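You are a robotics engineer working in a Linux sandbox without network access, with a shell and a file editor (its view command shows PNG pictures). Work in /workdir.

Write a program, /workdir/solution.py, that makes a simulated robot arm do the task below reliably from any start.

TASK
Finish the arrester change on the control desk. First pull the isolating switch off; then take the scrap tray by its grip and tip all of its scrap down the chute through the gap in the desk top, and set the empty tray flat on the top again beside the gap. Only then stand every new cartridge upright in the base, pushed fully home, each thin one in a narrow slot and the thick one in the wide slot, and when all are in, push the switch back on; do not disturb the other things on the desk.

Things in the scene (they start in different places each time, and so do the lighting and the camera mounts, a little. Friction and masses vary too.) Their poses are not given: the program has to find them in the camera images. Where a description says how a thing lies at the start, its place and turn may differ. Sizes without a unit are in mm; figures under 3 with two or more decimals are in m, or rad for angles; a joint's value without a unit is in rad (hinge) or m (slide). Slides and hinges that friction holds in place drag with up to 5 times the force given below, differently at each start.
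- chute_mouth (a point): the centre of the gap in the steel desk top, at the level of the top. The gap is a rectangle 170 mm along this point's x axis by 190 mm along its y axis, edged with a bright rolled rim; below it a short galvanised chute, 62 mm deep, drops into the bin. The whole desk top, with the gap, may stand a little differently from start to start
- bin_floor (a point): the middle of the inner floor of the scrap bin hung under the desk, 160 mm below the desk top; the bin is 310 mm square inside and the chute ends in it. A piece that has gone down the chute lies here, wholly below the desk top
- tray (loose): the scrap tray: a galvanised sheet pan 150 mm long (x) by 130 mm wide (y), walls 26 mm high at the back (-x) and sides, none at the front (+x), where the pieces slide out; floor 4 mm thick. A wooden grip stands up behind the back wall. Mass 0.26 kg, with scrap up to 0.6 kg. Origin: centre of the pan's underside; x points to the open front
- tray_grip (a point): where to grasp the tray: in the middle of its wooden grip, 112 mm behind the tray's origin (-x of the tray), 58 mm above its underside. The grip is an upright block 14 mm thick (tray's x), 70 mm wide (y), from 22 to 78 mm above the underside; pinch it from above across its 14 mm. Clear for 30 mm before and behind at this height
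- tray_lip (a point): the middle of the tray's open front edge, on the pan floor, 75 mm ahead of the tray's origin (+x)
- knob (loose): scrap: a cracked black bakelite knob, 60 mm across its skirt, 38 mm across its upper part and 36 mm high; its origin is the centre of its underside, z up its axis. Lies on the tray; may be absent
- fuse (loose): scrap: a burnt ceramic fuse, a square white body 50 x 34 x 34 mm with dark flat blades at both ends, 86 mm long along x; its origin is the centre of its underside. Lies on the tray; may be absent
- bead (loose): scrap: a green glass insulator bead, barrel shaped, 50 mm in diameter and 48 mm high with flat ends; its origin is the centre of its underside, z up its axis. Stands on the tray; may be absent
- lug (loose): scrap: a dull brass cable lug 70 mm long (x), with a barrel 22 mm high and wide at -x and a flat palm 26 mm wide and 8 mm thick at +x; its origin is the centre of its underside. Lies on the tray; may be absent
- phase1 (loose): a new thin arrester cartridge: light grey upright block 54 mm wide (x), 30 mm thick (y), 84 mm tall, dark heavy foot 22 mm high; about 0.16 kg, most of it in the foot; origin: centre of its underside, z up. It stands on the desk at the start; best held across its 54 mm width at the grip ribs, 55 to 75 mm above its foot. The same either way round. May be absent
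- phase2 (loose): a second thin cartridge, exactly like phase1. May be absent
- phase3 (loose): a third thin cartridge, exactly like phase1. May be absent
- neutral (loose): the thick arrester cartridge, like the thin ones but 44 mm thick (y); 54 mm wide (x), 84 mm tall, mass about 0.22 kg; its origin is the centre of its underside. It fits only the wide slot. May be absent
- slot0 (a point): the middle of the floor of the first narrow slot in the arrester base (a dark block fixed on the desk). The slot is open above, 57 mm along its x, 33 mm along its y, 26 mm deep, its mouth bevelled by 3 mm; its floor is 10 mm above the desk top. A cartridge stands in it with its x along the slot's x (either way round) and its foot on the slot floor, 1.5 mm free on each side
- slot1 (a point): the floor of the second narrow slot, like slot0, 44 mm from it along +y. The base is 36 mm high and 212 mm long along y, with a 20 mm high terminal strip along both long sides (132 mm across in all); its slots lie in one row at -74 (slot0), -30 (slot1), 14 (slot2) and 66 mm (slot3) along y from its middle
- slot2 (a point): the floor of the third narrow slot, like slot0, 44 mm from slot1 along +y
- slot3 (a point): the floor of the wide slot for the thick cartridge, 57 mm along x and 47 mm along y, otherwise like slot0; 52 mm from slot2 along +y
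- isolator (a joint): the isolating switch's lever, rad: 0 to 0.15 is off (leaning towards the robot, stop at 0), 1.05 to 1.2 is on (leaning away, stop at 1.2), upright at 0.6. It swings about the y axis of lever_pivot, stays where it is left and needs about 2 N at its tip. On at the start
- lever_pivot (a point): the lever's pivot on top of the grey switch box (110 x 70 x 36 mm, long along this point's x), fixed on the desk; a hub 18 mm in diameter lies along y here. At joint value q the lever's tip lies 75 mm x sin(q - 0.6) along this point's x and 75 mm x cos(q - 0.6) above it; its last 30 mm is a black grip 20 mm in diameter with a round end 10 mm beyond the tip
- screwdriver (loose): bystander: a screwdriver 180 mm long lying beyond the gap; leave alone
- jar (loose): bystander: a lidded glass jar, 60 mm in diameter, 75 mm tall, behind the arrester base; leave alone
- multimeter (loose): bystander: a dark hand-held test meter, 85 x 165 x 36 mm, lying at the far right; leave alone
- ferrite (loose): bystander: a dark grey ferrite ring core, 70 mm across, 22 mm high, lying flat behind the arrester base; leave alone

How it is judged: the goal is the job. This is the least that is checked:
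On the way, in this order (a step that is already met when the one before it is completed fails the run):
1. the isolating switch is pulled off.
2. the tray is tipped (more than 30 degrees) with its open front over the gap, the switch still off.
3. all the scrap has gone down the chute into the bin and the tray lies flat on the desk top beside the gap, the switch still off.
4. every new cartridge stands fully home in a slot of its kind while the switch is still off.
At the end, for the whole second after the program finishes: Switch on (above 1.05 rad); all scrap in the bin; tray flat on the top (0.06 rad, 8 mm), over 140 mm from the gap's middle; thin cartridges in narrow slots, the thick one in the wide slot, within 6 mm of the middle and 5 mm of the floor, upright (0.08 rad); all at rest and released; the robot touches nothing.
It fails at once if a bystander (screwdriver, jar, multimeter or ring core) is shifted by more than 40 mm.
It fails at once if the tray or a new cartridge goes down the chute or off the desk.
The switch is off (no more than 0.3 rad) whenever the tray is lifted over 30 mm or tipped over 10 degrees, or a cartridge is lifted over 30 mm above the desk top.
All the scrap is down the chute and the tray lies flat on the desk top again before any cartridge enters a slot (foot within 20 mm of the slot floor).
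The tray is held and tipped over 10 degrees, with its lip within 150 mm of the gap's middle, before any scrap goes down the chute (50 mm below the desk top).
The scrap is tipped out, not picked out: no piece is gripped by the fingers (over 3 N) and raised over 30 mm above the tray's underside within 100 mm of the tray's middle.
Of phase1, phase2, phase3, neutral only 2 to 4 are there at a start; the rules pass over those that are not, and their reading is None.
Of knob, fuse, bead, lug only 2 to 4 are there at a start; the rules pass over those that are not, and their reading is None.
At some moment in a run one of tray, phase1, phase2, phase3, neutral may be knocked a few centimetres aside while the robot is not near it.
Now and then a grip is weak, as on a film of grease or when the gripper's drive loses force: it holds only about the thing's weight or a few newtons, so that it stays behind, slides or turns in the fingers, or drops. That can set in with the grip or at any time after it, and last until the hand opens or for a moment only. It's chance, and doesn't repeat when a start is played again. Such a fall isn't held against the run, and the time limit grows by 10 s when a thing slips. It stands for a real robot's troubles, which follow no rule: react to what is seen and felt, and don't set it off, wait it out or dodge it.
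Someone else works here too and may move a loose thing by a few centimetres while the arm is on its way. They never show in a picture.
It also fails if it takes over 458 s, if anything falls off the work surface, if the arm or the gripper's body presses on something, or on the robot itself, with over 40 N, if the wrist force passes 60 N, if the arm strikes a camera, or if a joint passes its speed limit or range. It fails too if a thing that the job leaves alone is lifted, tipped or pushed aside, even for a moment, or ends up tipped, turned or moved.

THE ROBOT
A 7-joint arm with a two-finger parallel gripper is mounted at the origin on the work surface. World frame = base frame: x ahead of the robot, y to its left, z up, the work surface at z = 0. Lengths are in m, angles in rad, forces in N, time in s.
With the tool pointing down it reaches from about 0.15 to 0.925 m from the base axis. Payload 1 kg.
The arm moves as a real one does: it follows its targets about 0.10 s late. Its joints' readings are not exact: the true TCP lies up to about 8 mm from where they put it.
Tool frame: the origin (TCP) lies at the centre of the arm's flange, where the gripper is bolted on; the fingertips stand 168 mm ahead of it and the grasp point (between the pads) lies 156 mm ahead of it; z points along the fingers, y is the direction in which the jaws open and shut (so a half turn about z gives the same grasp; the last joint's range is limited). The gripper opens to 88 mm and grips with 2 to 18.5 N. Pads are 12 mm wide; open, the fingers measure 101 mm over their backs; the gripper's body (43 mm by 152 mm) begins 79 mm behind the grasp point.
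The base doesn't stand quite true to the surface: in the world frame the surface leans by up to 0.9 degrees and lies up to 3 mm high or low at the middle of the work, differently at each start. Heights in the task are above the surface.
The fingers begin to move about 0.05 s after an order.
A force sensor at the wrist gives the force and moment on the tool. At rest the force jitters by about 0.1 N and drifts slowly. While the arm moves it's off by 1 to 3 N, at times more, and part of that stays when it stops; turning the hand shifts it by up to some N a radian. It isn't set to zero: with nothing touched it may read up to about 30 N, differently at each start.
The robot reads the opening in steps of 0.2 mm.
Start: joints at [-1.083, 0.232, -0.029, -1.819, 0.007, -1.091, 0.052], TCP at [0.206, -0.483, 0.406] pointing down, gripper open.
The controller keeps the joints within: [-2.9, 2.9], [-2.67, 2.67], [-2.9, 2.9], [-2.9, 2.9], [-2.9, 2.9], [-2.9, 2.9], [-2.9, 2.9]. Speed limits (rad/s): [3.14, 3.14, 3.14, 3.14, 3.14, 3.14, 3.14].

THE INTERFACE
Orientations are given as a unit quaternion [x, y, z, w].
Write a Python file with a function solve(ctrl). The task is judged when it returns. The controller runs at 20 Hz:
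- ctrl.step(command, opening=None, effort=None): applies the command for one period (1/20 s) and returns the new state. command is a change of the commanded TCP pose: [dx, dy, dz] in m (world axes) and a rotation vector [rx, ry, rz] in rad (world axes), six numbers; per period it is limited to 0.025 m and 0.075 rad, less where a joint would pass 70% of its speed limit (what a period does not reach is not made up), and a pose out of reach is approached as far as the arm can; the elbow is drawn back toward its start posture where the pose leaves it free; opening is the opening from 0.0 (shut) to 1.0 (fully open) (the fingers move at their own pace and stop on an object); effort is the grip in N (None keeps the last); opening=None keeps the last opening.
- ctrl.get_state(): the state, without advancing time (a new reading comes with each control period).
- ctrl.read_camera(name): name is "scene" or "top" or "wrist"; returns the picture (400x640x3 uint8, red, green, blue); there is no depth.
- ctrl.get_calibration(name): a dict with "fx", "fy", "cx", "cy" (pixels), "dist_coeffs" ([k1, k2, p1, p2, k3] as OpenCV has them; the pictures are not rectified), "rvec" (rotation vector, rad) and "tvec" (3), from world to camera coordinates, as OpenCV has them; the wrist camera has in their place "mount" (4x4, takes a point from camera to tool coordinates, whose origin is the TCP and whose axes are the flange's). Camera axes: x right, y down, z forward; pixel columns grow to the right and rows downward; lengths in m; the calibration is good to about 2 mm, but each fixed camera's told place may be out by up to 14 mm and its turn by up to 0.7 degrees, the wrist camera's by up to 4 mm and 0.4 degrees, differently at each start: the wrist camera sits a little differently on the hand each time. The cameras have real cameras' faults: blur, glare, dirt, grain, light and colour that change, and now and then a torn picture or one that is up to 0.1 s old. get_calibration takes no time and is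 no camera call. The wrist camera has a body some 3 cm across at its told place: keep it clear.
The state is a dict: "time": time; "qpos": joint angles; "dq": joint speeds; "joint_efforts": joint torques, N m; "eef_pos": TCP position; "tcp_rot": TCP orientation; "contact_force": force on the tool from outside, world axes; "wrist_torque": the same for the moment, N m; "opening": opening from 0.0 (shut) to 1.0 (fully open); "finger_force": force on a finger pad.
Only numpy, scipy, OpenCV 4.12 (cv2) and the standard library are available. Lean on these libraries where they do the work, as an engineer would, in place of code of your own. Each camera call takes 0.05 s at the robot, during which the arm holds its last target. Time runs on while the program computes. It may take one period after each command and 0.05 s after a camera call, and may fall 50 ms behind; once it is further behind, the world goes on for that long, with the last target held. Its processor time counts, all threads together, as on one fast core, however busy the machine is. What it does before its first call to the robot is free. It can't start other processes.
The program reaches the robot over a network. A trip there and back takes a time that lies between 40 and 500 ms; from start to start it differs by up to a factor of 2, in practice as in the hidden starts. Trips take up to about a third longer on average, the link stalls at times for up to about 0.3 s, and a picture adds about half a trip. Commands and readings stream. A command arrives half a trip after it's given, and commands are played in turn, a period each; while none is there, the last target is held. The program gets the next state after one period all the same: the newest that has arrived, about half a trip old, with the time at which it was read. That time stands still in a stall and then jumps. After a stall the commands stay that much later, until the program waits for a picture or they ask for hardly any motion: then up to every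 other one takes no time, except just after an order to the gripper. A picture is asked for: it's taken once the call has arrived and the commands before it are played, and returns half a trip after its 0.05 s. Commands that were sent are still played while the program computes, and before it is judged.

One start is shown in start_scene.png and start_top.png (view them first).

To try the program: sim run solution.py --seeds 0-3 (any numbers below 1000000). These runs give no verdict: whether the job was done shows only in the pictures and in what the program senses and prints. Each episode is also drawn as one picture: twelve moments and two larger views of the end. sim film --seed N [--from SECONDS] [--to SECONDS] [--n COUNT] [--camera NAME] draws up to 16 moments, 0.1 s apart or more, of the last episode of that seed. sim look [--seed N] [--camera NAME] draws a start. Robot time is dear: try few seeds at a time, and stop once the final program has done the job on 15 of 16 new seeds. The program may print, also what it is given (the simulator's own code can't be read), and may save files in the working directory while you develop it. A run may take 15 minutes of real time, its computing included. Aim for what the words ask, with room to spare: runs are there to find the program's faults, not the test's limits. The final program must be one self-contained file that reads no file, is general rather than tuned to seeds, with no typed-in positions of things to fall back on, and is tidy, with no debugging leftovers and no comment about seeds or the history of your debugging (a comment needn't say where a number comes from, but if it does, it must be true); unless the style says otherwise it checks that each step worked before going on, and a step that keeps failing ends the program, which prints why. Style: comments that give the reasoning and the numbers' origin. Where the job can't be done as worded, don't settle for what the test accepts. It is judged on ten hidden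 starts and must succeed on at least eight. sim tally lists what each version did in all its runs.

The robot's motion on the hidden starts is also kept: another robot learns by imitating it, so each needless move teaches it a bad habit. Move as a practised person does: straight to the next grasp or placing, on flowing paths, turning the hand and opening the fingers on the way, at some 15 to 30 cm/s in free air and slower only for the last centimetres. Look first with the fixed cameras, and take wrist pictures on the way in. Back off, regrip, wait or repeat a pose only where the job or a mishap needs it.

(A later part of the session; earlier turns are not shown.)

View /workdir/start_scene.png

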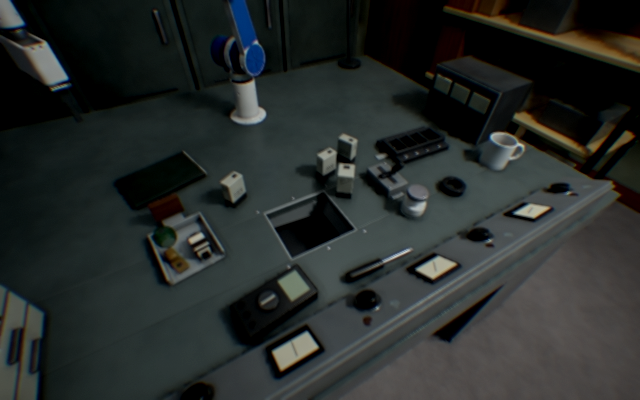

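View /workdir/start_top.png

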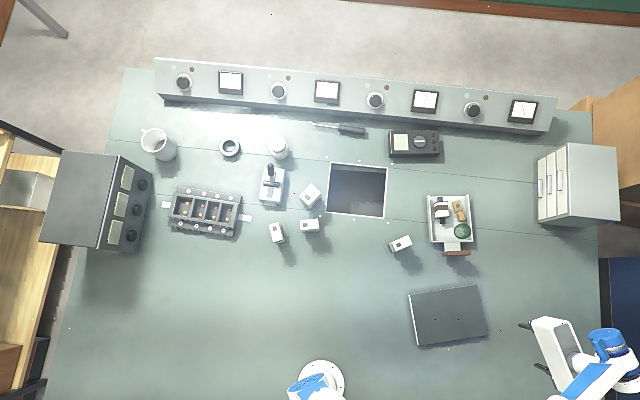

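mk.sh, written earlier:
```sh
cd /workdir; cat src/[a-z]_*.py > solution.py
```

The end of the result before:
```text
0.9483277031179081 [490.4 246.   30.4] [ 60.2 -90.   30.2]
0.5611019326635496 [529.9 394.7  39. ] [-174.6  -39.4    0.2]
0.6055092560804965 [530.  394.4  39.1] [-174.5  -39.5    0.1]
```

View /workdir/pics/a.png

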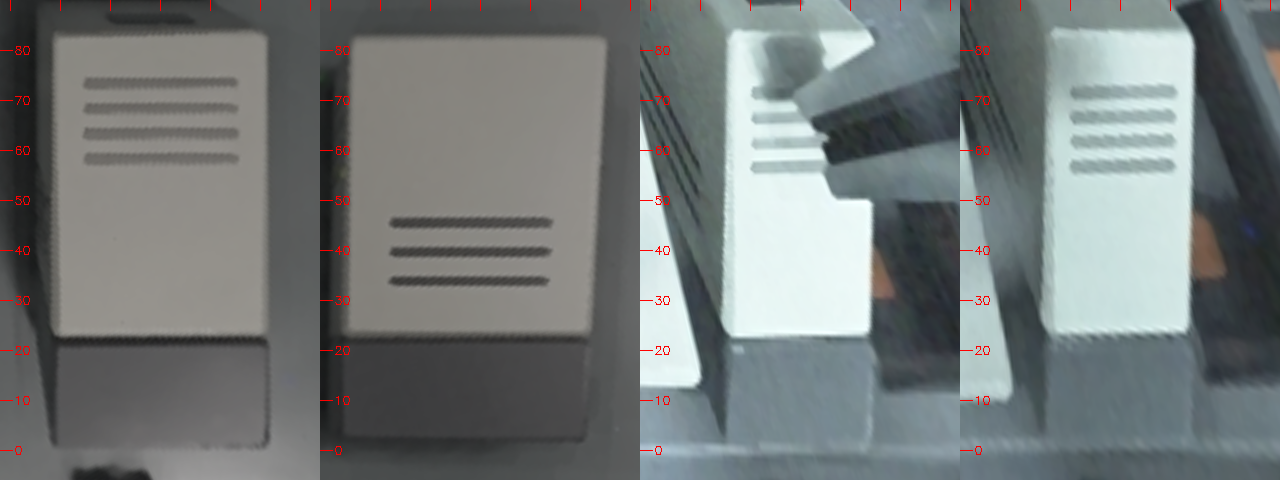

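```bash
cd /workdir; python3 - <<'E'
import sys; sys.path.insert(0,'dev')
from ed import *
sub('b_models.py','''            edges += panel(*foot, DARKER, skip=() if fallen else (1, 3))
''','''            edges += panel(*foot, DARKER, skip=(0, 1, 3) if fallen else (1, 3))
            if fallen:
                edges += panel(*foot, EITHER, skip=(2,))
''')
sub('b_models.py','''# vents
''','''# vents
        if fallen:
            edges += panel(side * X, Y, 27, 0.33 * thickness, 56.5, 73.5, DARKER, skip=(1, 3))      # grip ribs
''')
between(V,'def refine(view','# Slack as','''def refine(view, model, start, slack, reaches=(8, 4, 2), also=()):
    """Pulls the model on to the nearest edges in the view, and `also` in further views. `slack` is how far
    it may be expected to turn about and move along its own axes; `reaches` are the search widths in pixels."""
    def moved(step):
        return start @ rigid(*np.split(step * slack, 2))

    def equations(view, reach):
        index, pixels, normals = view.edges(model, moved(step))
        if len(index) < 8:
            return np.zeros((0, 7))
        offsets = np.arange(-reach, reach + 0.01, 0.25)
        strength, sureness = view.profiles(model, index, pixels, normals, offsets)
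        crest = strength >= ndimage.maximum_filter1d(strength, 5, axis=1)
        crest[:, [0, -1]] = False
        pick = (crest * sureness * np.sqrt(strength) * np.exp(-0.5 * (offsets / reach) ** 2)).argmax(1)
        # Neighbouring points err together, so a sure one counts as good to 2 pixels only.
        weight = (sureness * crest)[np.arange(len(index)), pick] / 2
        jacobian = [np.sum((view.project(apply(moved(step + 0.01 * e), model.points[index])) - pixels) * normals, axis=1) / 0.01
                    for e in np.eye(6)]
        return weight[:, None] * np.column_stack(jacobian + [offsets[pick]])

    step, views = np.zeros(6), [view, *also]
    for reach in reaches:
        rows = np.vstack([equations(v, reach) for v in views] + [np.c_[np.eye(6), -step]])
        A, b = rows[:, :6], rows[:, 6]
        step = step + least_squares(lambda d: A @ d - b, np.zeros(6), jac=lambda d: A.copy(), loss=edge_loss,
                                    f_scale=max(0.35, reach / 8), max_nfev=8).x
    return Match(moved(step), np.mean([v.score(model, moved(step)) for v in views]))


''')
between(D,'def could_be_cartridge','class Desk:','''def looks_like_cartridge(view, T, thickness, others):
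    """Its body must look lighter than its foot, and must not be one of the `others` over again."""
    def visible(spots):
        spots = apply(T, MM * np.vstack([spots, np.multiply(spots, (-1, -1, 1))]))
        return spots[~view.hidden(spots, [(T, block(0, 0, 0, 83, 52, thickness - 2))])]

    rim = [(27, y * thickness) for y in (-0.3, 0, 0.3)] + [(x, thickness / 2) for x in (-16, 0, 16)]
    body = visible([(x, y, z) for x, y in rim for z in (52, 78)] + [(x, y, 84) for x in (2, 22) for y in (-11, -4, 4, 11)])
    foot = visible([(x, y, z) for x, y in rim for z in (7, 15)])
    if len(body) < 4 or len(foot) >= 4 and np.median(view.tones(body)) < np.median(view.tones(foot)) + 0.3:
        return False
    beyond = body + (body - view.camera[:3, 3])
    return np.mean(np.any([view.behind(beyond, c.pose, c.box) for c in others], axis=0)) < 0.5


def fallen_candidates(view, thickness, near, radius, others, before=None):
    """Matches, best first, of a cartridge in any attitude, on the desk or propped on something up to
    36 mm high. What the same camera already showed in the view `before` is something else."""
    model = FALLEN_CARTRIDGE[thickness]

    def likely(T):
        return (looks_like_cartridge(view, T, thickness, others)
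                and (before is None or before.score(model, T, 1.5) < 0.75 * view.score(model, T, 1.5)))

    tips = [0 * X] + [sign * angle * axis for axis in (X, Y) for angle in (0.5, 1.0, np.pi / 2) for sign in (-1, 1)]
    search = Search(view, near[:2] - radius, near[:2] + radius, 0.003, near[2], reach=0.06)
    peaks = []
    for tip, lift in itertools.product(tips, (0.0, 0.016, 0.034)):
        attitudes = [pose(z=lift) @ turn @ resting(tip, thickness) for turn in turns(0, 2 * np.pi - 0.26, 0.27)]
        peaks += search.peaks(model, attitudes, 6, 0.02, sides=True)
    starts = list(itertools.islice(filter(likely, (p.pose for p in sorted(peaks, key=lambda p: -p.score))), 20))
    # The light body looks much the same end for end, about its middle 53 mm up.
    starts += [T @ pose(z=0.106) @ rigid(np.pi * (X if abs(T[2, 0]) > 0.7 else Y)) for T in starts if lean_of(T) > 1.2]
    matches = [refine(view, model, T, ANYHOW, (10, 6, 4, 2)) for T in starts]
    return sorted((m for m in matches if likely(m.pose)), key=lambda m: -m.score)


''')
sub(D,'''        self.strays = []              # (pose, box) of scrap that has fallen on the desk
        self.cartridges = []
        self.update_from_top(view, sure=0.62)
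''','''        self.first_view = view
        self.cartridges = []
        self.update_from_top(view, sure=0.7)
''')
sub(D,'for b in boxes + self.strays]','for b in boxes]')
sub(D,'''        taken = [Bulk(self.base, BASE_BOX), Bulk(self.switch, SWITCH_BOX), Bulk(self.tray, PAN_BOX), Bulk(self.gap, GAP_BOX)]
''','''        taken = [Bulk(self.base, BASE_BOX), Bulk(self.switch, SWITCH_BOX), Bulk(self.tray, PAN_BOX),
                 Bulk(self.gap, GAP_BOX), Bulk(self.meter, METER_BOX)]
''')
sub(D,'''    def standing_cartridges(self''','''    def has_room_for(self, cartridge, T):
        """Whether the cartridge's core, 6 mm in from its faces, is clear of everything solid at the pose T."""
        core = apply(T, MM * np.array(list(itertools.product((-21, 0, 21), (-9, 0, 9), range(6, 79, 8)))))
        solids = ([(self.base, b) for b in BASE.blocks] + [(self.switch, SWITCH_BOX)]
                  + [(c.pose, c.box) for c in self.cartridges if c is not cartridge and not c.doubt])
        return core[:, 2].min() > self.height - 0.004 and not any(
            np.all((apply(inv(where), core) > low) & (apply(inv(where), core) < high), axis=1).any() for where, (low, high) in solids)

    def standing_cartridges(self''')
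sub(D,'''        self.put_off = 0 ''','''        self.lost_near = None         # the hand's place when it was missed
        self.put_off = 0 ''')
between(J,'    def find(self, cartridge):','    def is_home','''    def look_over(self, stance):
        view = self.fly(stance, STROKE, 0.04)
        view.blocked += [(self.desk.base, b) for b in BASE.blocks] + [(c.pose, c.box) for c in self.desk.cartridges if c.slot is not None]
        return view

    def find(self, cartridge):
        """Hovers over the cartridge and measures it."""
        desk = self.desk
        view = self.look_over(self.hover(cartridge))
        desk.update_from_wrist(view, cartridge.middle, 0.17 if cartridge.handled else 0.11)
        if cartridge.doubt and not (cartridge.handled or cartridge.lost_near is not None) or cartridge.doubt and not self.find_fallen(cartridge, view):
            self.find_from_top(cartridge)
            return
        for slot in desk.free_slots(cartridge.thickness):
            if self.is_home(cartridge.pose, slot):                  # it fell straight in
                cartridge.slot = slot
        if np.linalg.norm(cartridge.middle[:2] - self.arm.stance[:2]) > 0.09:
            raise Mishap("a cartridge has been moved")

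    def find_fallen(self, cartridge, view):
        """Off the desk's level, or leaning, its distance is vague in one picture, so a second is taken 80 mm away."""
        arm, desk = self.arm, self.desk
        others = [c for c in desk.cartridges if c is not cartridge]
        matches = fallen_candidates(view, cartridge.thickness, np.r_[arm.stance[:2], desk.height], 0.15, others)
        log("fallen?", *[f"{m.score:.2f} {show(m.pose)}" for m in matches[:2]])
        if not matches or matches[0].score < 0.55:
            return False
        middle, hand = apply(matches[0].pose, HEIGHT / 2 * Z), arm.stance
        if np.linalg.norm(middle[:2] - hand[:2]) < 0.08:            # otherwise moving over it makes the distance
            across = stance_pose(hand)[:3, 1]
            middle = hand[:3] + 0.08 * across * np.sign(across @ (middle - hand[:3]))
        second = self.look_over(np.r_[middle[:2], hand[2:]])
        model, sight = FALLEN_CARTRIDGE[cartridge.thickness], view.camera[:3, 3]
        starts = [pose(*(m.pose[:3, 3] - sight) * share) @ m.pose for m in matches[:4] for share in (-0.06, 0, 0.06)]
        matches = [refine(view, model, T, ANYHOW, (12, 8, 4, 2), [second]) for T in starts]
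        match = best_of([Match(None, 0.0)] + [m for m in matches if desk.has_room_for(cartridge, m.pose)])
        log("two views", round(best_of(matches).score, 2), round(match.score, 2), show(match.pose) if match.score else "")
        if match.score > 0.6:
            cartridge.pose, cartridge.doubt = match.pose, 0.0
        return match.score > 0.6

    def find_from_top(self, cartridge):
        """Only says where to hover next."""
        desk = self.desk
        view = self.stand_aside()
        desk.update_from_top(view)
        if cartridge.doubt:
            near = cartridge.middle if cartridge.lost_near is None else cartridge.lost_near
            matches = fallen_candidates(view, cartridge.thickness, np.r_[near[:2], desk.height], 0.22,
                                        [c for c in desk.cartridges if c is not cartridge], desk.first_view)
            log("top fallen?", *[f"{m.score:.2f} {show(m.pose)}" for m in matches[:2]])
            if matches and matches[0].score > 0.55:
                cartridge.pose, cartridge.lost_near = matches[0].pose, near
            elif not cartridge.handled:
                desk.cartridges.remove(cartridge)                   # neither camera bears out the first sighting
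        raise Mishap("a cartridge is not where it was")

''')
sub(J,'''        if cartridge.doubt and not (cartridge.handled or cartridge.lost_near is not None) or cartridge.doubt and not self.find_fallen(cartridge, view):
            self.find_from_top(cartridge)
            return
''','''        if cartridge.doubt and not self.find_fallen(cartridge, view):
            self.find_from_top(cartridge)
            raise Mishap("a cartridge is not where it was")
''')
sub(J,'''bears out the first sighting
        raise Mishap("a cartridge is not where it was")
''','''bears out the first sighting
''')
sub(J,'''        if cartridge.slot is not None or cartridge not in self.desk.cartridges:
''','''        if cartridge.slot is not None:
''')
sub(J,'''    def seat_next(self):
''','''    def seat_next(self):
        if not self.desk.loose:
            return
''')
sub(J,'''        cartridge.pose, cartridge.doubt = pose(*self.arm.hand[:2, 3], self.desk.height), KNOCK
''','''        cartridge.lost_near = self.arm.hand[:3, 3]
        cartridge.pose, cartridge.doubt = pose(*cartridge.lost_near[:2], self.desk.height), KNOCK
''')
sub(J,'''        else:
            self.arm.jaws(opening)
        view''','''        else:
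            self.arm.jaws(opening)
            self.arm.hold(8)
        view''')
E
sh dev/mk.sh; cd dev; cat > t8.py <<'E'
from off import *
class C: 
    def __init__(s,T,t=30): s.pose=T; s.box=block(0,0,0,84,54,t)
B={5:P(496.4,430.6,9.6,-1.7),6:P(546.3,383.8,9.1,5.4),15:P(558.4,355.3,7.2,6.5),14:P(557.8,353.1,2.9,7.5)}
def go(s,i,near,others,t=30,top=None):
    r=run(s)
    a=Arm(Fake(r,i)); before=None
    if top is not None:
        a.top_camera[:3,3]+=np.array(top)*1e-3; v=a.look_from_top(); b=Arm(Fake(r,0)); b.top_camera=a.top_camera; before=b.look_from_top()
    else:
        v=a.look(0); v.blocked+=[(c.pose,c.box) for c in others]+[(B[s],b) for b in BASE.blocks]
    t0=time.process_time(); ms=fallen_candidates(v,t,np.r_[near or a.hand[:2,3]*1e3,3]*1e-3,0.15 if top is None else 0.22,others,before)
    print(s,i,*[f'{m.score:.2f} {show(m.pose)} |' for m in ms[:3]],round(time.process_time()-t0,2))
sl=lambda s,k,t=30: C(B[s]@pose(0,SLOT_Y[k]*MM,.01),t)
go(5,20,None,[sl(5,2),C(P(469.5,213.5,4,134),44)]); go(5,21,(428,366),[sl(5,2),C(P(484,179,4,134),44)],top=(-1.3,-2.2,1.4)); go(5,22,None,[sl(5,2)])
go(5,31,None,[sl(5,2),sl(5,1)],44); go(5,32,(492,338),[sl(5,2),sl(5,1)],44,top=(-1.3,-2.2,1.4)); go(5,33,None,[sl(5,2),sl(5,1)],44)
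go(6,16,None,[sl(6,3,44)]); go(6,17,(544,397),[sl(6,3,44)],top=(3,-1.5,5)); go(6,18,None,[sl(6,3,44)])
go(15,19,None,[sl(15,3,44)]); go(15,20,(529,352),[sl(15,3,44)],top=(-3,-9,3)); go(15,21,None,[sl(15,3,44)]); go(15,8,None,[sl(15,3,44)]); go(14,20,None,[sl(14,2)])
E
python3 t8.py; python3 t6.py 2>&1 | tail -30
```

```text
5 20 0.75 [466.6 447.5  46.6] [142.9 -86.8  35.7] | 0.74 [466.6 447.4  46.3] [-38.9  86.6 -37.5] | 0.73 [479.8 463.   27.9] [165.1 -86.8 -77.4] | 2.03
5 21 0.80 [315.6 384.4  28.4] [ 2.8 -1.4 22.4] | 0.79 [315.7 378.5  46.2] [ 3.5 -1.6 22.4] | 0.78 [318.6 303.5  53.5] [  3.4  -0.6 -99.7] | 2.33
5 22 0.97 [370.4 368.1  23.9] [ 95.5   2.  -91.4] | 0.97 [370.4 368.1  23.8] [-84.5  -2.1  91.3] | 0.96 [369.  369.6  18.1] [ 95.7  -1.  -89.5] | 1.91
5 31 0.65 [491.8 451.4  41. ] [178.7   0.9 -92.1] | 0.64 [485.4 456.3  26.6] [178.7   0.3 -91.9] | 0.63 [492.  451.3  40.8] [-1.3 -1.  91.9] | 2.06
5 32 0.94 [481.  193.   20.3] [-88.8   3.2   0.7] | 0.94 [477.7 190.2  37.9] [-89.2   3.3   0.2] | 0.93 [484.3 193.4   4.5] [-88.9   2.4   1.3] | 2.37
5 33 0.63 [491.8 213.   60.2] [91.3 86.2  0.1] | 0.54 [491.9 180.3  26.2] [84.8 61.6 -3.6] | 0.51 [496.4 140.5  34.1] [  0.5   0.1 -87.7] | 1.95
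6 16 0.59 [578.9 438.6  15.4] [ 86.7  -1.4 -60.1] | 0.54 [545.7 451.   54.7] [ 2.9  5.4 94.7] | 0.54 [545.7 451.   54.6] [-177.1   -5.6  -94.7] | 1.81
6 17 0.67 [528.2 401.2  15.9] [-173.6  -36.2   -0.5] | 0.66 [525.9 396.1  31.2] [-173.4  -35.5   -1.2] | 0.66 [523.3 390.2  48. ] [-173.5  -34.9   -1.6] | 2.14
6 18 0.59 [531.6 394.2  41.9] [-174.7  -32.8   -1.3] | 0.53 [533.4 395.7  35. ] [ 5.7 30.7  1.5] | 0.49 [513.7 412.4  27.1] [87.3 -3.2 88.3] | 1.92
15 19 0.75 [385.8 351.5  21.4] [-153.    -0.8  -89.3] | 0.75 [385.7 351.4  21.1] [-152.9   -0.9  -89.2] | 0.75 [385.7 351.3  21.2] [27.1  0.9 89.2] | 1.9
15 20 0.76 [383.6 342.4  51.3] [26.7  1.1 91.5] | 0.76 [387.6 347.4  19.8] [-154.6    1.7  -79.1] | 0.75 [386.7 342.3  35.5] [-155.     1.   -78.2] | 2.37
15 21 0.54 [621.6 165.1  21.7] [-81.6   1.2 -87.8] | 0.54 [621.7 165.1  21.1] [98.4 -1.2 87.6] | 0.52 [698.6 118.9  37.4] [-172.2   20.7   87.7] | 2.0
15 8 0.54 [ 747.6 -244.1   38.2] [170.1  -0.2  -1.3] | 0.53 [ 748.7 -242.1   36.6] [170.    0.3  -2.6] | 0.49 [ 591.8 -316.9    9.8] [-89.6   1.  -28. ] | 1.81
14 20 0.96 [550.  365.7  22.6] [ 9.2  2.6 30.7] | 0.95 [549.9 362.8  17.4] [ 9.3  2.8 27.5] | 0.88 [562.2 323.7  17.6] [ 7.2 -1.3  0.8] | 1.86
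Traceback (most recent call last):
  File "/workdir/dev/t6.py", line 6, in <module>
    d=load(s); t0=time.process_time(); v=fixed(d,'top')
                                         ~~~~~^^^^^^^^^
  File "/workdir/dev/t6.py", line 3, in fixed
    c=d['cal'][n]; return View(d['img'][n][k],c,inv(rigid(c['rvec'],c['tvec'])))
                          ~~~~^^^^^^^^^^^^^^^^^^^^^^^^^^^^^^^^^^^^^^^^^^^^^^^^^^
  File "/workdir/solution.py", line 259, in __init__
    self.K, self.usable, self.camera = lens.K, lens.usable, camera_pose
                                       ^^^^^^
AttributeError: 'dict' object has no attribute 'K'
```

```bash
cd /workdir; python3 - <<'E'
import sys; sys.path.insert(0,'dev')
from ed import *
sub(V,'''    def tones(self, points):''','''    def erase(self, T, box):
        """Wipes out a known thing, so that its edges cannot be taken for another's."""
        outline = cv2.convexHull(self.project(apply(T, corners_of(box + np.outer((-2, 2), (MM, MM, MM))))).astype(np.int32))
        mask = cv2.dilate(cv2.fillConvexPoly(np.zeros(self.usable.shape, np.uint8), outline, 1), None) > 0
        for channel, (slope, _) in zip(self.channels, self.slopes):
            channel[mask], slope[mask] = np.nan, 0

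    def tones(self, points):''')
between(D,'def looks_like_cartridge','class Desk:','''def light_over_dark(view, T, thickness):
    """Whether a cartridge's body shows, and lighter than its foot."""
    def tones(spots):
        spots = apply(T, MM * np.vstack([spots, np.multiply(spots, (-1, -1, 1))]))
        values = view.tones(spots)
        return values[~np.isnan(values) & ~view.hidden(spots, [(T, block(0, 0, 0, 83, 52, thickness - 2))])]

    rim = [(27, y * thickness) for y in (-0.3, 0, 0.3)] + [(x, thickness / 2) for x in (-16, 0, 16)]
    body = tones([(x, y, z) for x, y in rim for z in (27, 52, 78)] + [(x, y, 84) for x in (2, 22) for y in (-9, 9)])
    foot = tones([(x, y, z) for x, y in rim for z in (7, 15)])
    return len(body) >= 6 and (len(foot) < 4 or np.median(body) > np.median(foot) + 0.3)


def fallen_candidates(view, thickness, near, radius, before=None):
    """Matches, best first, of a cartridge in any attitude, on the desk or propped on something up to
    36 mm high. What the same camera already showed in the view `before` is something else."""
    model = FALLEN_CARTRIDGE[thickness]

    def likely(T):
        return (light_over_dark(view, T, thickness)
                and (before is None or before.score(model, T, 1.5) < 0.75 * view.score(model, T, 1.5)))

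    tips = [0 * X] + [angle * axis for axis in (X, Y) for angle in (0.35, 0.7, 1.1, np.pi / 2)]
    search = Search(view, near[:2] - radius, near[:2] + radius, 0.003, near[2], reach=0.06)
    peaks = []
    for tip, lift in itertools.product(tips, (0.0, 0.017, 0.034)):
        attitudes = [pose(z=lift) @ turn @ resting(tip, thickness) for turn in turns(0, 2 * np.pi - 0.15, 0.15)]
        peaks += search.peaks(model, attitudes, 6, 0.012, sides=True)
    starts = itertools.islice(filter(likely, (p.pose for p in sorted(peaks, key=lambda p: -p.score))), 30)
    matches = [refine(view, model, T, ANYHOW, (10, 6, 4, 2)) for T in starts]
    # The window on the top may be at either end.
    matches = [best_of([m, Match(m.pose @ pose(yaw=np.pi), view.score(model, m.pose @ pose(yaw=np.pi)))]) for m in matches]
    return sorted((m for m in matches if likely(m.pose)), key=lambda m: -m.score)


''')
E
sh dev/mk.sh; cd dev; python3 - <<'E'
t=open('t8.py').read()
t=t.replace("v=a.look(0); v.blocked+=[(c.pose,c.box) for c in others]+[(B[s],b) for b in BASE.blocks]","v=a.look(0)\n    for c in others: v.erase(c.pose,c.box)").replace("0.22,others,before)","0.22,before)")
open('t8.py','w').write(t)
E
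python3 t8.py; cat t6.py
```

```text
5 20 0.83 [388.5 381.2  50.4] [ 96.1   0.6 -97.2] | 0.72 [381.5 378.   17.3] [ 94.6   1.  -68.1] | 0.69 [497.5 367.7  51.3] [178.9   0.9  17.6] | 2.23
5 21 0.80 [311.2 385.3   9.7] [ 5.2  0.8 19. ] | 0.78 [319.8 303.5  53.4] [-174.5   -0.2  100.5] | 0.77 [317.9 308.7  35.9] [-175.9    0.    98.3] | 2.52
5 22 0.97 [370.4 368.1  23.8] [ 95.6   2.1 -91.3] | 0.96 [369.  369.7  17.9] [ 95.7  -1.  -89.4] | 0.84 [373.2 367.3  43.6] [-84.5  -1.7 100.1] | 1.94
5 31 0.68 [487.7 355.9  45. ] [-3.6 19.4  2.8] | 0.52 [509.1 357.4  37.5] [ 1.4  5.5 87.1] | 0.51 [511.5 355.9  43.8] [-179.8   -3.7  -82.8] | 2.02
5 32 0.95 [480.4 203.7  36.4] [-89.1  11.7   1.9] | 0.94 [485.9 206.8  19.5] [-89.   11.7   3.8] | 0.94 [477.8 188.1  38.1] [-90.4   1.9   0.2] | 2.81
5 33 0.64 [490.4 222.5  44.8] [127.5  77.   33.1] | 0.62 [490.2 228.5  35.4] [90.5 68.4  0.2] | 0.62 [492.  139.5  32.4] [-159.4  -88.3   69.5] | 1.97
6 16 0.47 [549.7 314.2  49.4] [-178.6   -6.1   86.4] | 0.45 [541.1 319.7  24. ] [-175.3   -4.7   38.4] | 0.44 [536.6 409.4  24.7] [-91.5  63.2  -3.3] | 1.88
6 17 1.88
6 18 0.58 [594.6 343.4  12.9] [95.5 -0.1  0.4] | 0.48 [531.2 353.8  22.5] [ 4.8  4.5 89.2] | 0.48 [565.3 318.5   4.2] [ 5.8 -0.2  0.1] | 1.98
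15 19 0.75 [385.8 351.5  21.4] [27.   0.8 89.4] | 0.75 [385.4 350.9  20.3] [27.5  1.  88.6] | 0.74 [386.9 352.6  23.8] [26.6  0.5 90.3] | 2.1
15 20 0.92 [383.8 343.3  50.9] [-152.4    1.8  -93.6] | 0.79 [386.7 351.3  19.6] [26.3 -0.8 90.1] | 0.77 [391.2 348.7  16.3] [24.6 -7.4 74.9] | 2.54
15 21 0.58 [671.2 221.6  37.3] [ 8.8  2.7 89.6] | 0.55 [619.8 164.8   7.6] [-81.4   0.6 -87. ] | 0.53 [630.6 180.6  19.6] [ -23.9  -79.  -144.6] | 1.95
15 8 0.52 [ 726.4 -242.5   42.7] [172.3 -15.3  -0.6] | 0.50 [ 723.5 -245.    48. ] [172.3 -17.4   0.9] | 0.46 [ 762.5 -290.8   28.3] [ 82.2 -63.7  -3.2] | 2.06
14 20 0.70 [562.  324.   17.4] [ 7.7 -1.1  1.1] | 0.70 [562.  323.9  18.3] [ 7.4 -1.   1.2] | 0.56 [552.  307.2  46.3] [  4.2   3.6 108.4] | 2.19
from off import *
def fixed(d,n,k=0):
    c=d['cal'][n]; return View(d['img'][n][k],c,inv(rigid(c['rvec'],c['tvec'])))
solution.log=lambda *a:None
for s in range(26):
    d=load(s); t0=time.process_time(); v=fixed(d,'top')
    S=Search(v,(0.3,-0.55),(0.85,0.55),0.004); out=f'{s:2d} '; F=[]
    for name,m,y in [('gap',GAP,turns(-.08,.08,.04)),('base',BASE,turns(-.45,.45,.06)),('sw',SWITCH,turns(-.6,.6,.1)),('tray',TRAY,turns(0,6.28,.09))]:
        pk=S.peaks(m,y,2,0.05); r=sorted([refine(v,m,p.pose,FLAT,(2,1.5)) for p in pk],key=lambda m:-m.score); F.append(r[0].pose)
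        out+=f'{name} {r[0].score:.2f}/{r[1].score:.2f} '
    g=F[0][:2,3]; pk=Search(v,g+(0.05,-0.35),g+(0.25,-0.05),0.004,reach=.1).peaks(METER,turns(-.6,.6,.07),2,.05); r=[refine(v,METER,p.pose,FLAT,(2,1.5)) for p in pk]
    out+=f'meter {r[0].score:.2f}/{r[1].score:.2f} {np.round((r[0].pose[:2,3]-g)*1e3)} {np.degrees(yaw_of(r[0].pose)):.0f} '
    D=Desk.__new__(Desk); D.gap,D.base,D.switch,D.tray=F
    t1=time.process_time()
    S=Search(v,(.26,-.5),(g[0]+.07,.55),.003,0,reach=.04); taken=[Bulk(D.base,BASE_BOX),Bulk(D.switch,SWITCH_BOX),Bulk(D.tray,PAN_BOX),Bulk(D.gap,GAP_BOX)]
    H=sorted([(p.score,t,p.pose) for t,m in CARTRIDGE.items() for p in S.peaks(m,turns(0,6.03,np.pi/12),12)],key=lambda h:-h[0]); K=[]
    for h in H:
        if min(b.distance(h[2][:3,3]) for b in taken)>.008 and all(apart(h[2],k[2])>.028 for k in K): K.append(h)
    print(out,[f'{k[0]:.2f}' for k in K[:5]],round(t1-t0,2),round(time.process_time()-t1,2))
from t5 import calib,wv
r=run(0); cam=calib(r)
print(find_near(wv(r,2,cam)[0],SWITCH,P(609,217,0,16),.035,.1,.002).score)
m=find_near(wv(r,4,cam)[0],TRAY,P(437,-320,8,43),.09,.6,.004); print(m.score,show(m.pose))
m=find_near(wv(r,8,cam)[0],CARTRIDGE[30],P(487,-11,8,0),.035,np.pi,.002); print(m.score,show(m.pose))
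```

```bash
cd /workdir/dev; cat > t9.py <<'E'
from off import *
exec(open('t8.py').read().split('def go')[0].split('import *')[1])
sl=lambda s,k,t=30: C(B[s]@pose(0,SLOT_Y[k]*MM,.01),t)
out=[]
for s,i,T,t,oth in ((5,33,P(490.4,246.,30.4,60.2,-90.,30.2),44,[sl(5,2),sl(5,1)]),(6,16,P(530,394.4,39.1,-174.5,-39.5,0.1),30,[sl(6,3,44)]),(6,18,P(531.6,394.2,41.9,-174.7,-32.8,-1.3),30,[sl(6,3,44)])):
    v,a=wview(run(s),i); m=FALLEN_CARTRIDGE[t]
    print(v.score(m,T),light_over_dark(v,T,t))
    for c in oth: v.erase(c.pose,c.box)
    r=refine(v,m,T,ANYHOW,(10,6,4,2)); print(v.score(m,T),light_over_dark(v,T,t),r.score,show(r.pose))
    im=big(v,2); im[cv2.resize(np.isnan(v.channels[0]).astype(np.uint8),None,fx=2,fy=2)>0]//=2; draw(im,v,m,r.pose,2); out.append(im[100:700,300:1000])
    A=r.pose.copy(); mid=apply(A,.042*Z); A[:2,3]-=mid[:2]; A[2,3]-=.003
    S=Search(v,a.hand[:2,3]-.15,a.hand[:2,3]+.15,.003,.003,.06); p=S.peaks(m,[A],2,.012,True); print([(q.score,show(q.pose)) for q in p])
save('a',np.hstack(out))
E
python3 t9.py
```

View /workdir/pics/a.png

```text
0.9817651728756503 False
0.9817651728756503 False 0.9830507035766847 [490.5 245.4  31.9] [-28.9 -89.5 119.2]
[(0.81810975, '[488.8 246.2  31.9] [-28.9 -89.5 119.2]'), (0.5485349, '[491.8 222.2  31.9] [-28.9 -89.5 119.2]')]
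0.6963905531333298 True
0.6437231789026246 True 0.6444405972260665 [530.1 394.8  39.7] [-174.6  -38.9    0.1]
[(0.32654902, '[530.  395.2  39.7] [-174.6  -38.9    0.1]'), (0.28117648, '[554.  386.2  39.7] [-174.6  -38.9    0.1]')]
0.5953461100388951 True
0.49461909323112735 True 0.562116502647447 [528.1 394.4  39.9] [-172.6  -37.9   -2.1]
[(0.25862744, '[527.2 392.2  39.9] [-172.6  -37.9   -2.1]'), (0.25811765, '[518.2 338.2  39.9] [-172.6  -37.9   -2.1]')]
```

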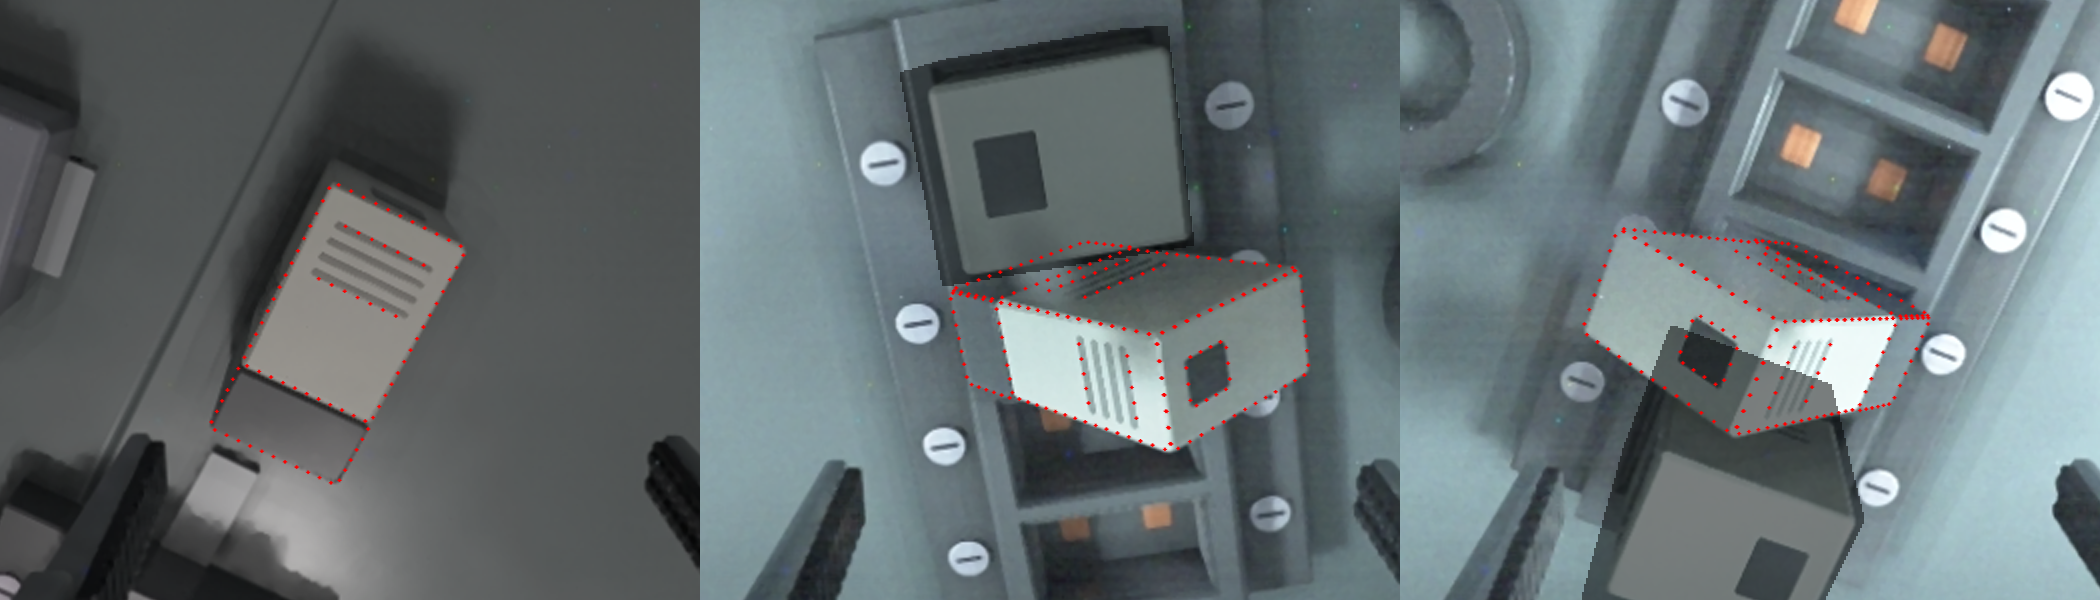

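```bash
cd /workdir; python3 - <<'E'
import sys; sys.path.insert(0,'dev')
from ed import *
sub(D,'np.median(body) > np.median(foot) + 0.3)','np.percentile(body, 80) > np.median(foot) + 0.2)')
sub(D,'def fallen_candidates(view, thickness, near, radius, before=None):','def fallen_candidates(view, thickness, near, radius, guesses, before=None):')
sub(D,'''    matches = [refine(view, model, T, ANYHOW, (10, 6, 4, 2)) for T in starts]
''','''    matches = [refine(view, model, T, ANYHOW, (14, 10, 6, 4, 2)) for T in [*starts, *guesses]]
''')
sub(D,'''    def has_room_for(self''','''    def wedged_poses(self):
        """A cartridge that falls askew on a slot's mouth comes to rest with one corner in it."""
        return [self.slot_pose(slot) @ rigid(side * 0.62 * Y, (-side * 0.013, 0, 0.016))
                for slot in range(4) for side in (-1, 1) if slot not in [c.slot for c in self.cartridges]]

    def erase_others(self, view, cartridge):
        for other in self.cartridges:
            if other is not cartridge and not other.doubt:
                view.erase(other.pose, other.box)

    def has_room_for(self''')
sub(J,'''    def look_over(self, stance):
        view = self.fly(stance, STROKE, 0.04)
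        view.blocked += [(self.desk.base, b) for b in BASE.blocks] + [(c.pose, c.box) for c in self.desk.cartridges if c.slot is not None]
        return view

''','')
sub(J,'view = self.look_over(self.hover(cartridge))','view = self.fly(self.hover(cartridge), STROKE, 0.04)')
sub(J,'''        others = [c for c in desk.cartridges if c is not cartridge]
        matches = fallen_candidates(view, cartridge.thickness, np.r_[arm.stance[:2], desk.height], 0.15, others)
''','''        desk.erase_others(view, cartridge)
        matches = fallen_candidates(view, cartridge.thickness, np.r_[arm.stance[:2], desk.height], 0.15,
                                    [cartridge.pose, *desk.wedged_poses()])
''')
sub(J,'''        second = self.look_over(np.r_[middle[:2], hand[2:]])
''','''        second = self.fly(np.r_[middle[:2], hand[2:]], STROKE, 0.0)
        for each in (view, second):
            each.blocked += [(desk.base, b) for b in BASE.blocks] + [(c.pose, c.box) for c in desk.cartridges if c.slot is not None]
''')
sub(J,'''            matches = fallen_candidates(view, cartridge.thickness, np.r_[near[:2], desk.height], 0.22,
                                        [c for c in desk.cartridges if c is not cartridge], desk.first_view)
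''','''            desk.erase_others(view, cartridge)
            matches = fallen_candidates(view, cartridge.thickness, np.r_[near[:2], desk.height], 0.22,
                                        desk.wedged_poses(), desk.first_view)
''')
sub(J,'''            if matches and matches[0].score > 0.55:
                cartridge.pose, cartridge.lost_near = matches[0].pose, near
''','''            if matches and matches[0].score > 0.55:
                cartridge.pose, cartridge.lost_near = matches[0].pose, near
            elif cartridge.handled:
                cartridge.pose = pose(*near[:2], desk.height)
''')
sub(J,'            elif not cartridge.handled:\n','            else:\n')
E
sh dev/mk.sh; cd dev; python3 - <<'E'
t=open('t8.py').read()
t=t.replace("0.22,before)","0.22,[B[s]@pose(0,y*MM,.01)@rigid(k*.62*Y,(-k*.013,0,.016)) for y in SLOT_Y for k in (-1,1) if all(apart(B[s]@pose(0,y*MM),c.pose)>.005 for c in others)],before)")
open('t8.py','w').write(t)
E
python3 t8.py; cat > t6.py <<'E'
from off import *
L=[]
solution.log=lambda *a:L.append(a)
for s in range(26):
    d=load(s); c=d['cal']['top']; v=View(d['img']['top'][0],Lens(c),inv(rigid(c['rvec'],c['tvec'])))
    L.clear(); D=Desk(v); print(s,[l[1] for l in L[:4]],*L[4][1:],'gap',(D.gap[:2,3]*1e3).round())
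E
python3 t6.py
```

```text
5 20 0.95 [374.7 376.6  23.9] [-84.   -0.8  90.6] | 0.91 [380.9 381.4  36.1] [ 99.    5.6 -93.4] | 0.65 [490.1 344.6  -7.3] [-179.8    0.5   23.4] | 3.14
5 21 0.80 [311.2 385.3   9.7] [ 5.2  0.8 19.1] | 0.80 [315.8 381.8  26.3] [ 2.7 -1.3 20.2] | 0.79 [315.8 376.   43.2] [ 3.3 -1.5 20. ] | 3.94
5 22 0.97 [370.4 368.1  23.9] [ 95.5   2.1 -91.4] | 0.96 [369.  369.7  18. ] [ 95.7  -1.  -89.5] | 0.75 [371.2 367.2  28.8] [ 95.2   3.6 -93.8] | 2.41
5 31 0.67 [544.4 348.1  41.6] [-91.2  -2.6  97.1] | 0.64 [544.2 341.9  32.5] [ 147.   -82.8 -148.2] | 0.61 [487.4 349.3  22.3] [-3.7 19.1 -0.4] | 2.24
5 32 0.95 [482.3 213.4  30.1] [-88.6  17.8   2.4] | 0.94 [478.9 210.5  46.6] [-88.5  17.8   1.9] | 0.94 [481.1 190.9  21.4] [-89.8   2.    0.7] | 3.4
5 33 0.98 [490.3 245.5  31.8] [-28.2 -89.2 118.6] | 0.98 [491.  244.9  33. ] [ 6.5 89.6 96.1] | 0.98 [492.3 244.2  34.9] [177.7 -87.5 -87.5] | 2.44
6 16 0.64 [530.  394.8  39.8] [-174.6  -39.2    0.1] | 0.54 [588.3 325.9   7.5] [90.3 19.6  0.6] | 0.51 [591.7 362.9   3.6] [-152.4   -1.9   19.7] | 2.44
6 17 2.58
6 18 0.65 [591.9 377.5  67.3] [-81.7  86.4   2.8] | 0.63 [585.8 356.1  14.5] [ 96.    3.8 -87.5] | 0.58 [594.5 343.4  12.9] [95.4 -0.1  0.4] | 2.49
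15 19 0.75 [385.9 351.6  21.6] [27.   0.8 89.5] | 0.75 [385.5 351.   20.6] [27.4  0.9 88.7] | 0.74 [386.3 351.9  22.3] [27.1  0.6 89.3] | 2.32
15 20 0.92 [387.4 355.4  18. ] [26.4 -6.3 97.8] | 0.92 [386.  351.3  33.4] [-153.4    5.8  -98.3] | 0.76 [383.9 342.7  51.1] [-153.6   -0.6  -91.8] | 3.12
15 21 0.63 [673.8 221.   42.3] [ 8.8  4.7 86.8] | 0.55 [619.8 164.8   7.5] [-81.5   0.5 -87. ] | 0.55 [680.9 223.1  34.8] [ 10.9 -11.6  87.8] | 2.32
15 8 0.58 [ 748.3 -300.4   59. ] [175.4 -13.6  83.6] | 0.54 [ 747.9 -243.6   38. ] [170.1   0.   -1.7] | 0.53 [ 752.5 -221.4   39.3] [169.9   0.4 -17.4] | 2.15
14 20 0.71 [562.1 323.7  19.3] [ 7.2 -1.   1.2] | 0.70 [562.  324.   17.4] [ 7.7 -1.1  1.1] | 0.70 [562.  323.8  18.4] [ 7.4 -1.   1.2] | 2.26
0 [0.93, 0.89, 0.81, 0.9] [30 0.87 [498.  -5.]] [30 0.83 [522. 103.]] [44 0.57 [ 375. -362.]] gap [624. -65.]
1 [0.82, 0.82, 0.83, 0.89] [30 0.92 [423. -83.]] [30 0.91 [429. 223.]] [30 0.90 [ 498. -140.]] [44 0.88 [462. 103.]] gap [601.  -7.]
2 [0.91, 0.79, 0.82, 0.75] [30 0.89 [531. 121.]] [30 0.85 [432. -83.]] [30 0.84 [441.  -2.]] gap [617. -60.]
3 [0.96, 0.82, 0.85, 0.85] [44 0.92 [447.  82.]] [30 0.92 [414. 193.]] [30 0.89 [ 468. -185.]] [30 0.88 [471. -44.]] gap [622. -86.]
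4 [0.77, 0.81, 0.83, 0.83] [30 0.87 [438.  -5.]] [30 0.83 [549.  94.]] gap [614. -51.]
5 [0.91, 0.9, 0.82, 0.89] [44 0.93 [468. 217.]] [30 0.90 [ 510. -194.]] [30 0.90 [357. 331.]] [30 0.86 [435. -14.]] gap [617. -29.]
6 [0.87, 0.71, 0.77, 0.76] [30 0.91 [381. 286.]] [44 0.91 [ 411. -140.]] [30 0.85 [459.  -5.]] [30 0.84 [492.  70.]] gap [607. -63.]
7 [0.97, 0.81, 0.85, 0.86] [44 0.93 [ 528. -203.]] [30 0.90 [444. -53.]] [30 0.87 [414. 118.]] gap [614. -26.]
8 [0.9, 0.84, 0.83, 0.79] [30 0.90 [432. 202.]] [30 0.88 [420. -92.]] [30 0.84 [507. 109.]] gap [607. -30.]
9 [0.82, 0.79, 0.76, 0.73] [44 0.89 [453. -23.]] [30 0.85 [441. 190.]] [30 0.48 [717. 208.]] gap [635. -57.]
10 [0.94, 0.8, 0.82, 0.9] [30 0.89 [393. 214.]] [44 0.88 [ 441. -110.]] gap [619. -66.]
11 [0.76, 0.75, 0.76, 0.87] [30 0.84 [ 384. -188.]] [44 0.81 [462.  40.]] gap [582. -51.]
12 [0.96, 0.87, 0.86, 0.82] [30 0.90 [426.  97.]] [30 0.89 [ 444. -197.]] gap [603. -18.]
13 [0.88, 0.78, 0.79, 0.77] [44 0.89 [402. 226.]] [30 0.87 [453. 124.]] [44 0.49 [702. 265.]] gap [622. -53.]
14 [0.92, 0.78, 0.85, 0.89] [30 0.90 [429. 118.]] [30 0.87 [390. 223.]] [44 0.56 [675. 268.]] gap [620. -45.]
15 [0.96, 0.84, 0.85, 0.76] [30 0.92 [429. 304.]] [44 0.92 [477.  43.]] [44 0.63 [693. 271.]] gap [617. -26.]
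16 [0.91, 0.78, 0.79, 0.71] [30 0.87 [441. 226.]] [30 0.86 [504.  52.]] gap [605. -65.]
17 [0.9, 0.92, 0.84, 0.78] [44 0.91 [453. 103.]] [30 0.87 [339. 286.]] gap [605. -55.]
18 [0.83, 0.8, 0.81, 0.84] [30 0.89 [549. 118.]] [30 0.86 [483.  67.]] [44 0.83 [ 414. -191.]] [30 0.80 [444. 262.]] gap [605. -30.]
19 [0.95, 0.91, 0.87, 0.83] [30 0.92 [462.  40.]] [44 0.91 [468. 187.]] [30 0.86 [ 393. -209.]] gap [617. -12.]
20 [0.93, 0.79, 0.8, 0.9] [44 0.89 [483. -71.]] [30 0.85 [510. 163.]] [44 0.60 [ 498. -248.]] gap [621. -53.]
21 [0.98, 0.85, 0.84, 0.88] [30 0.93 [480.  76.]] [30 0.88 [408. 223.]] [30 0.87 [ 507. -173.]] gap [632. -34.]
22 [0.91, 0.79, 0.85, 0.83] [30 0.90 [453. 277.]] [44 0.89 [471. -23.]] [30 0.84 [408. 118.]] gap [603. -73.]
23 [0.85, 0.85, 0.87, 0.85] [44 0.93 [474.   1.]] [30 0.88 [534. 121.]] [30 0.87 [417. 184.]] gap [616. -54.]
24 [0.95, 0.82, 0.86, 0.89] [30 0.91 [480. 103.]] [30 0.90 [441. 220.]] [44 0.88 [423. -95.]] [30 0.57 [669. 226.]] gap [593. -39.]
25 [0.74, 0.79, 0.81, 0.87] [44 0.87 [387. 145.]] [30 0.86 [297. 310.]] [44 0.54 [684. 232.]] gap [609. -51.]
```

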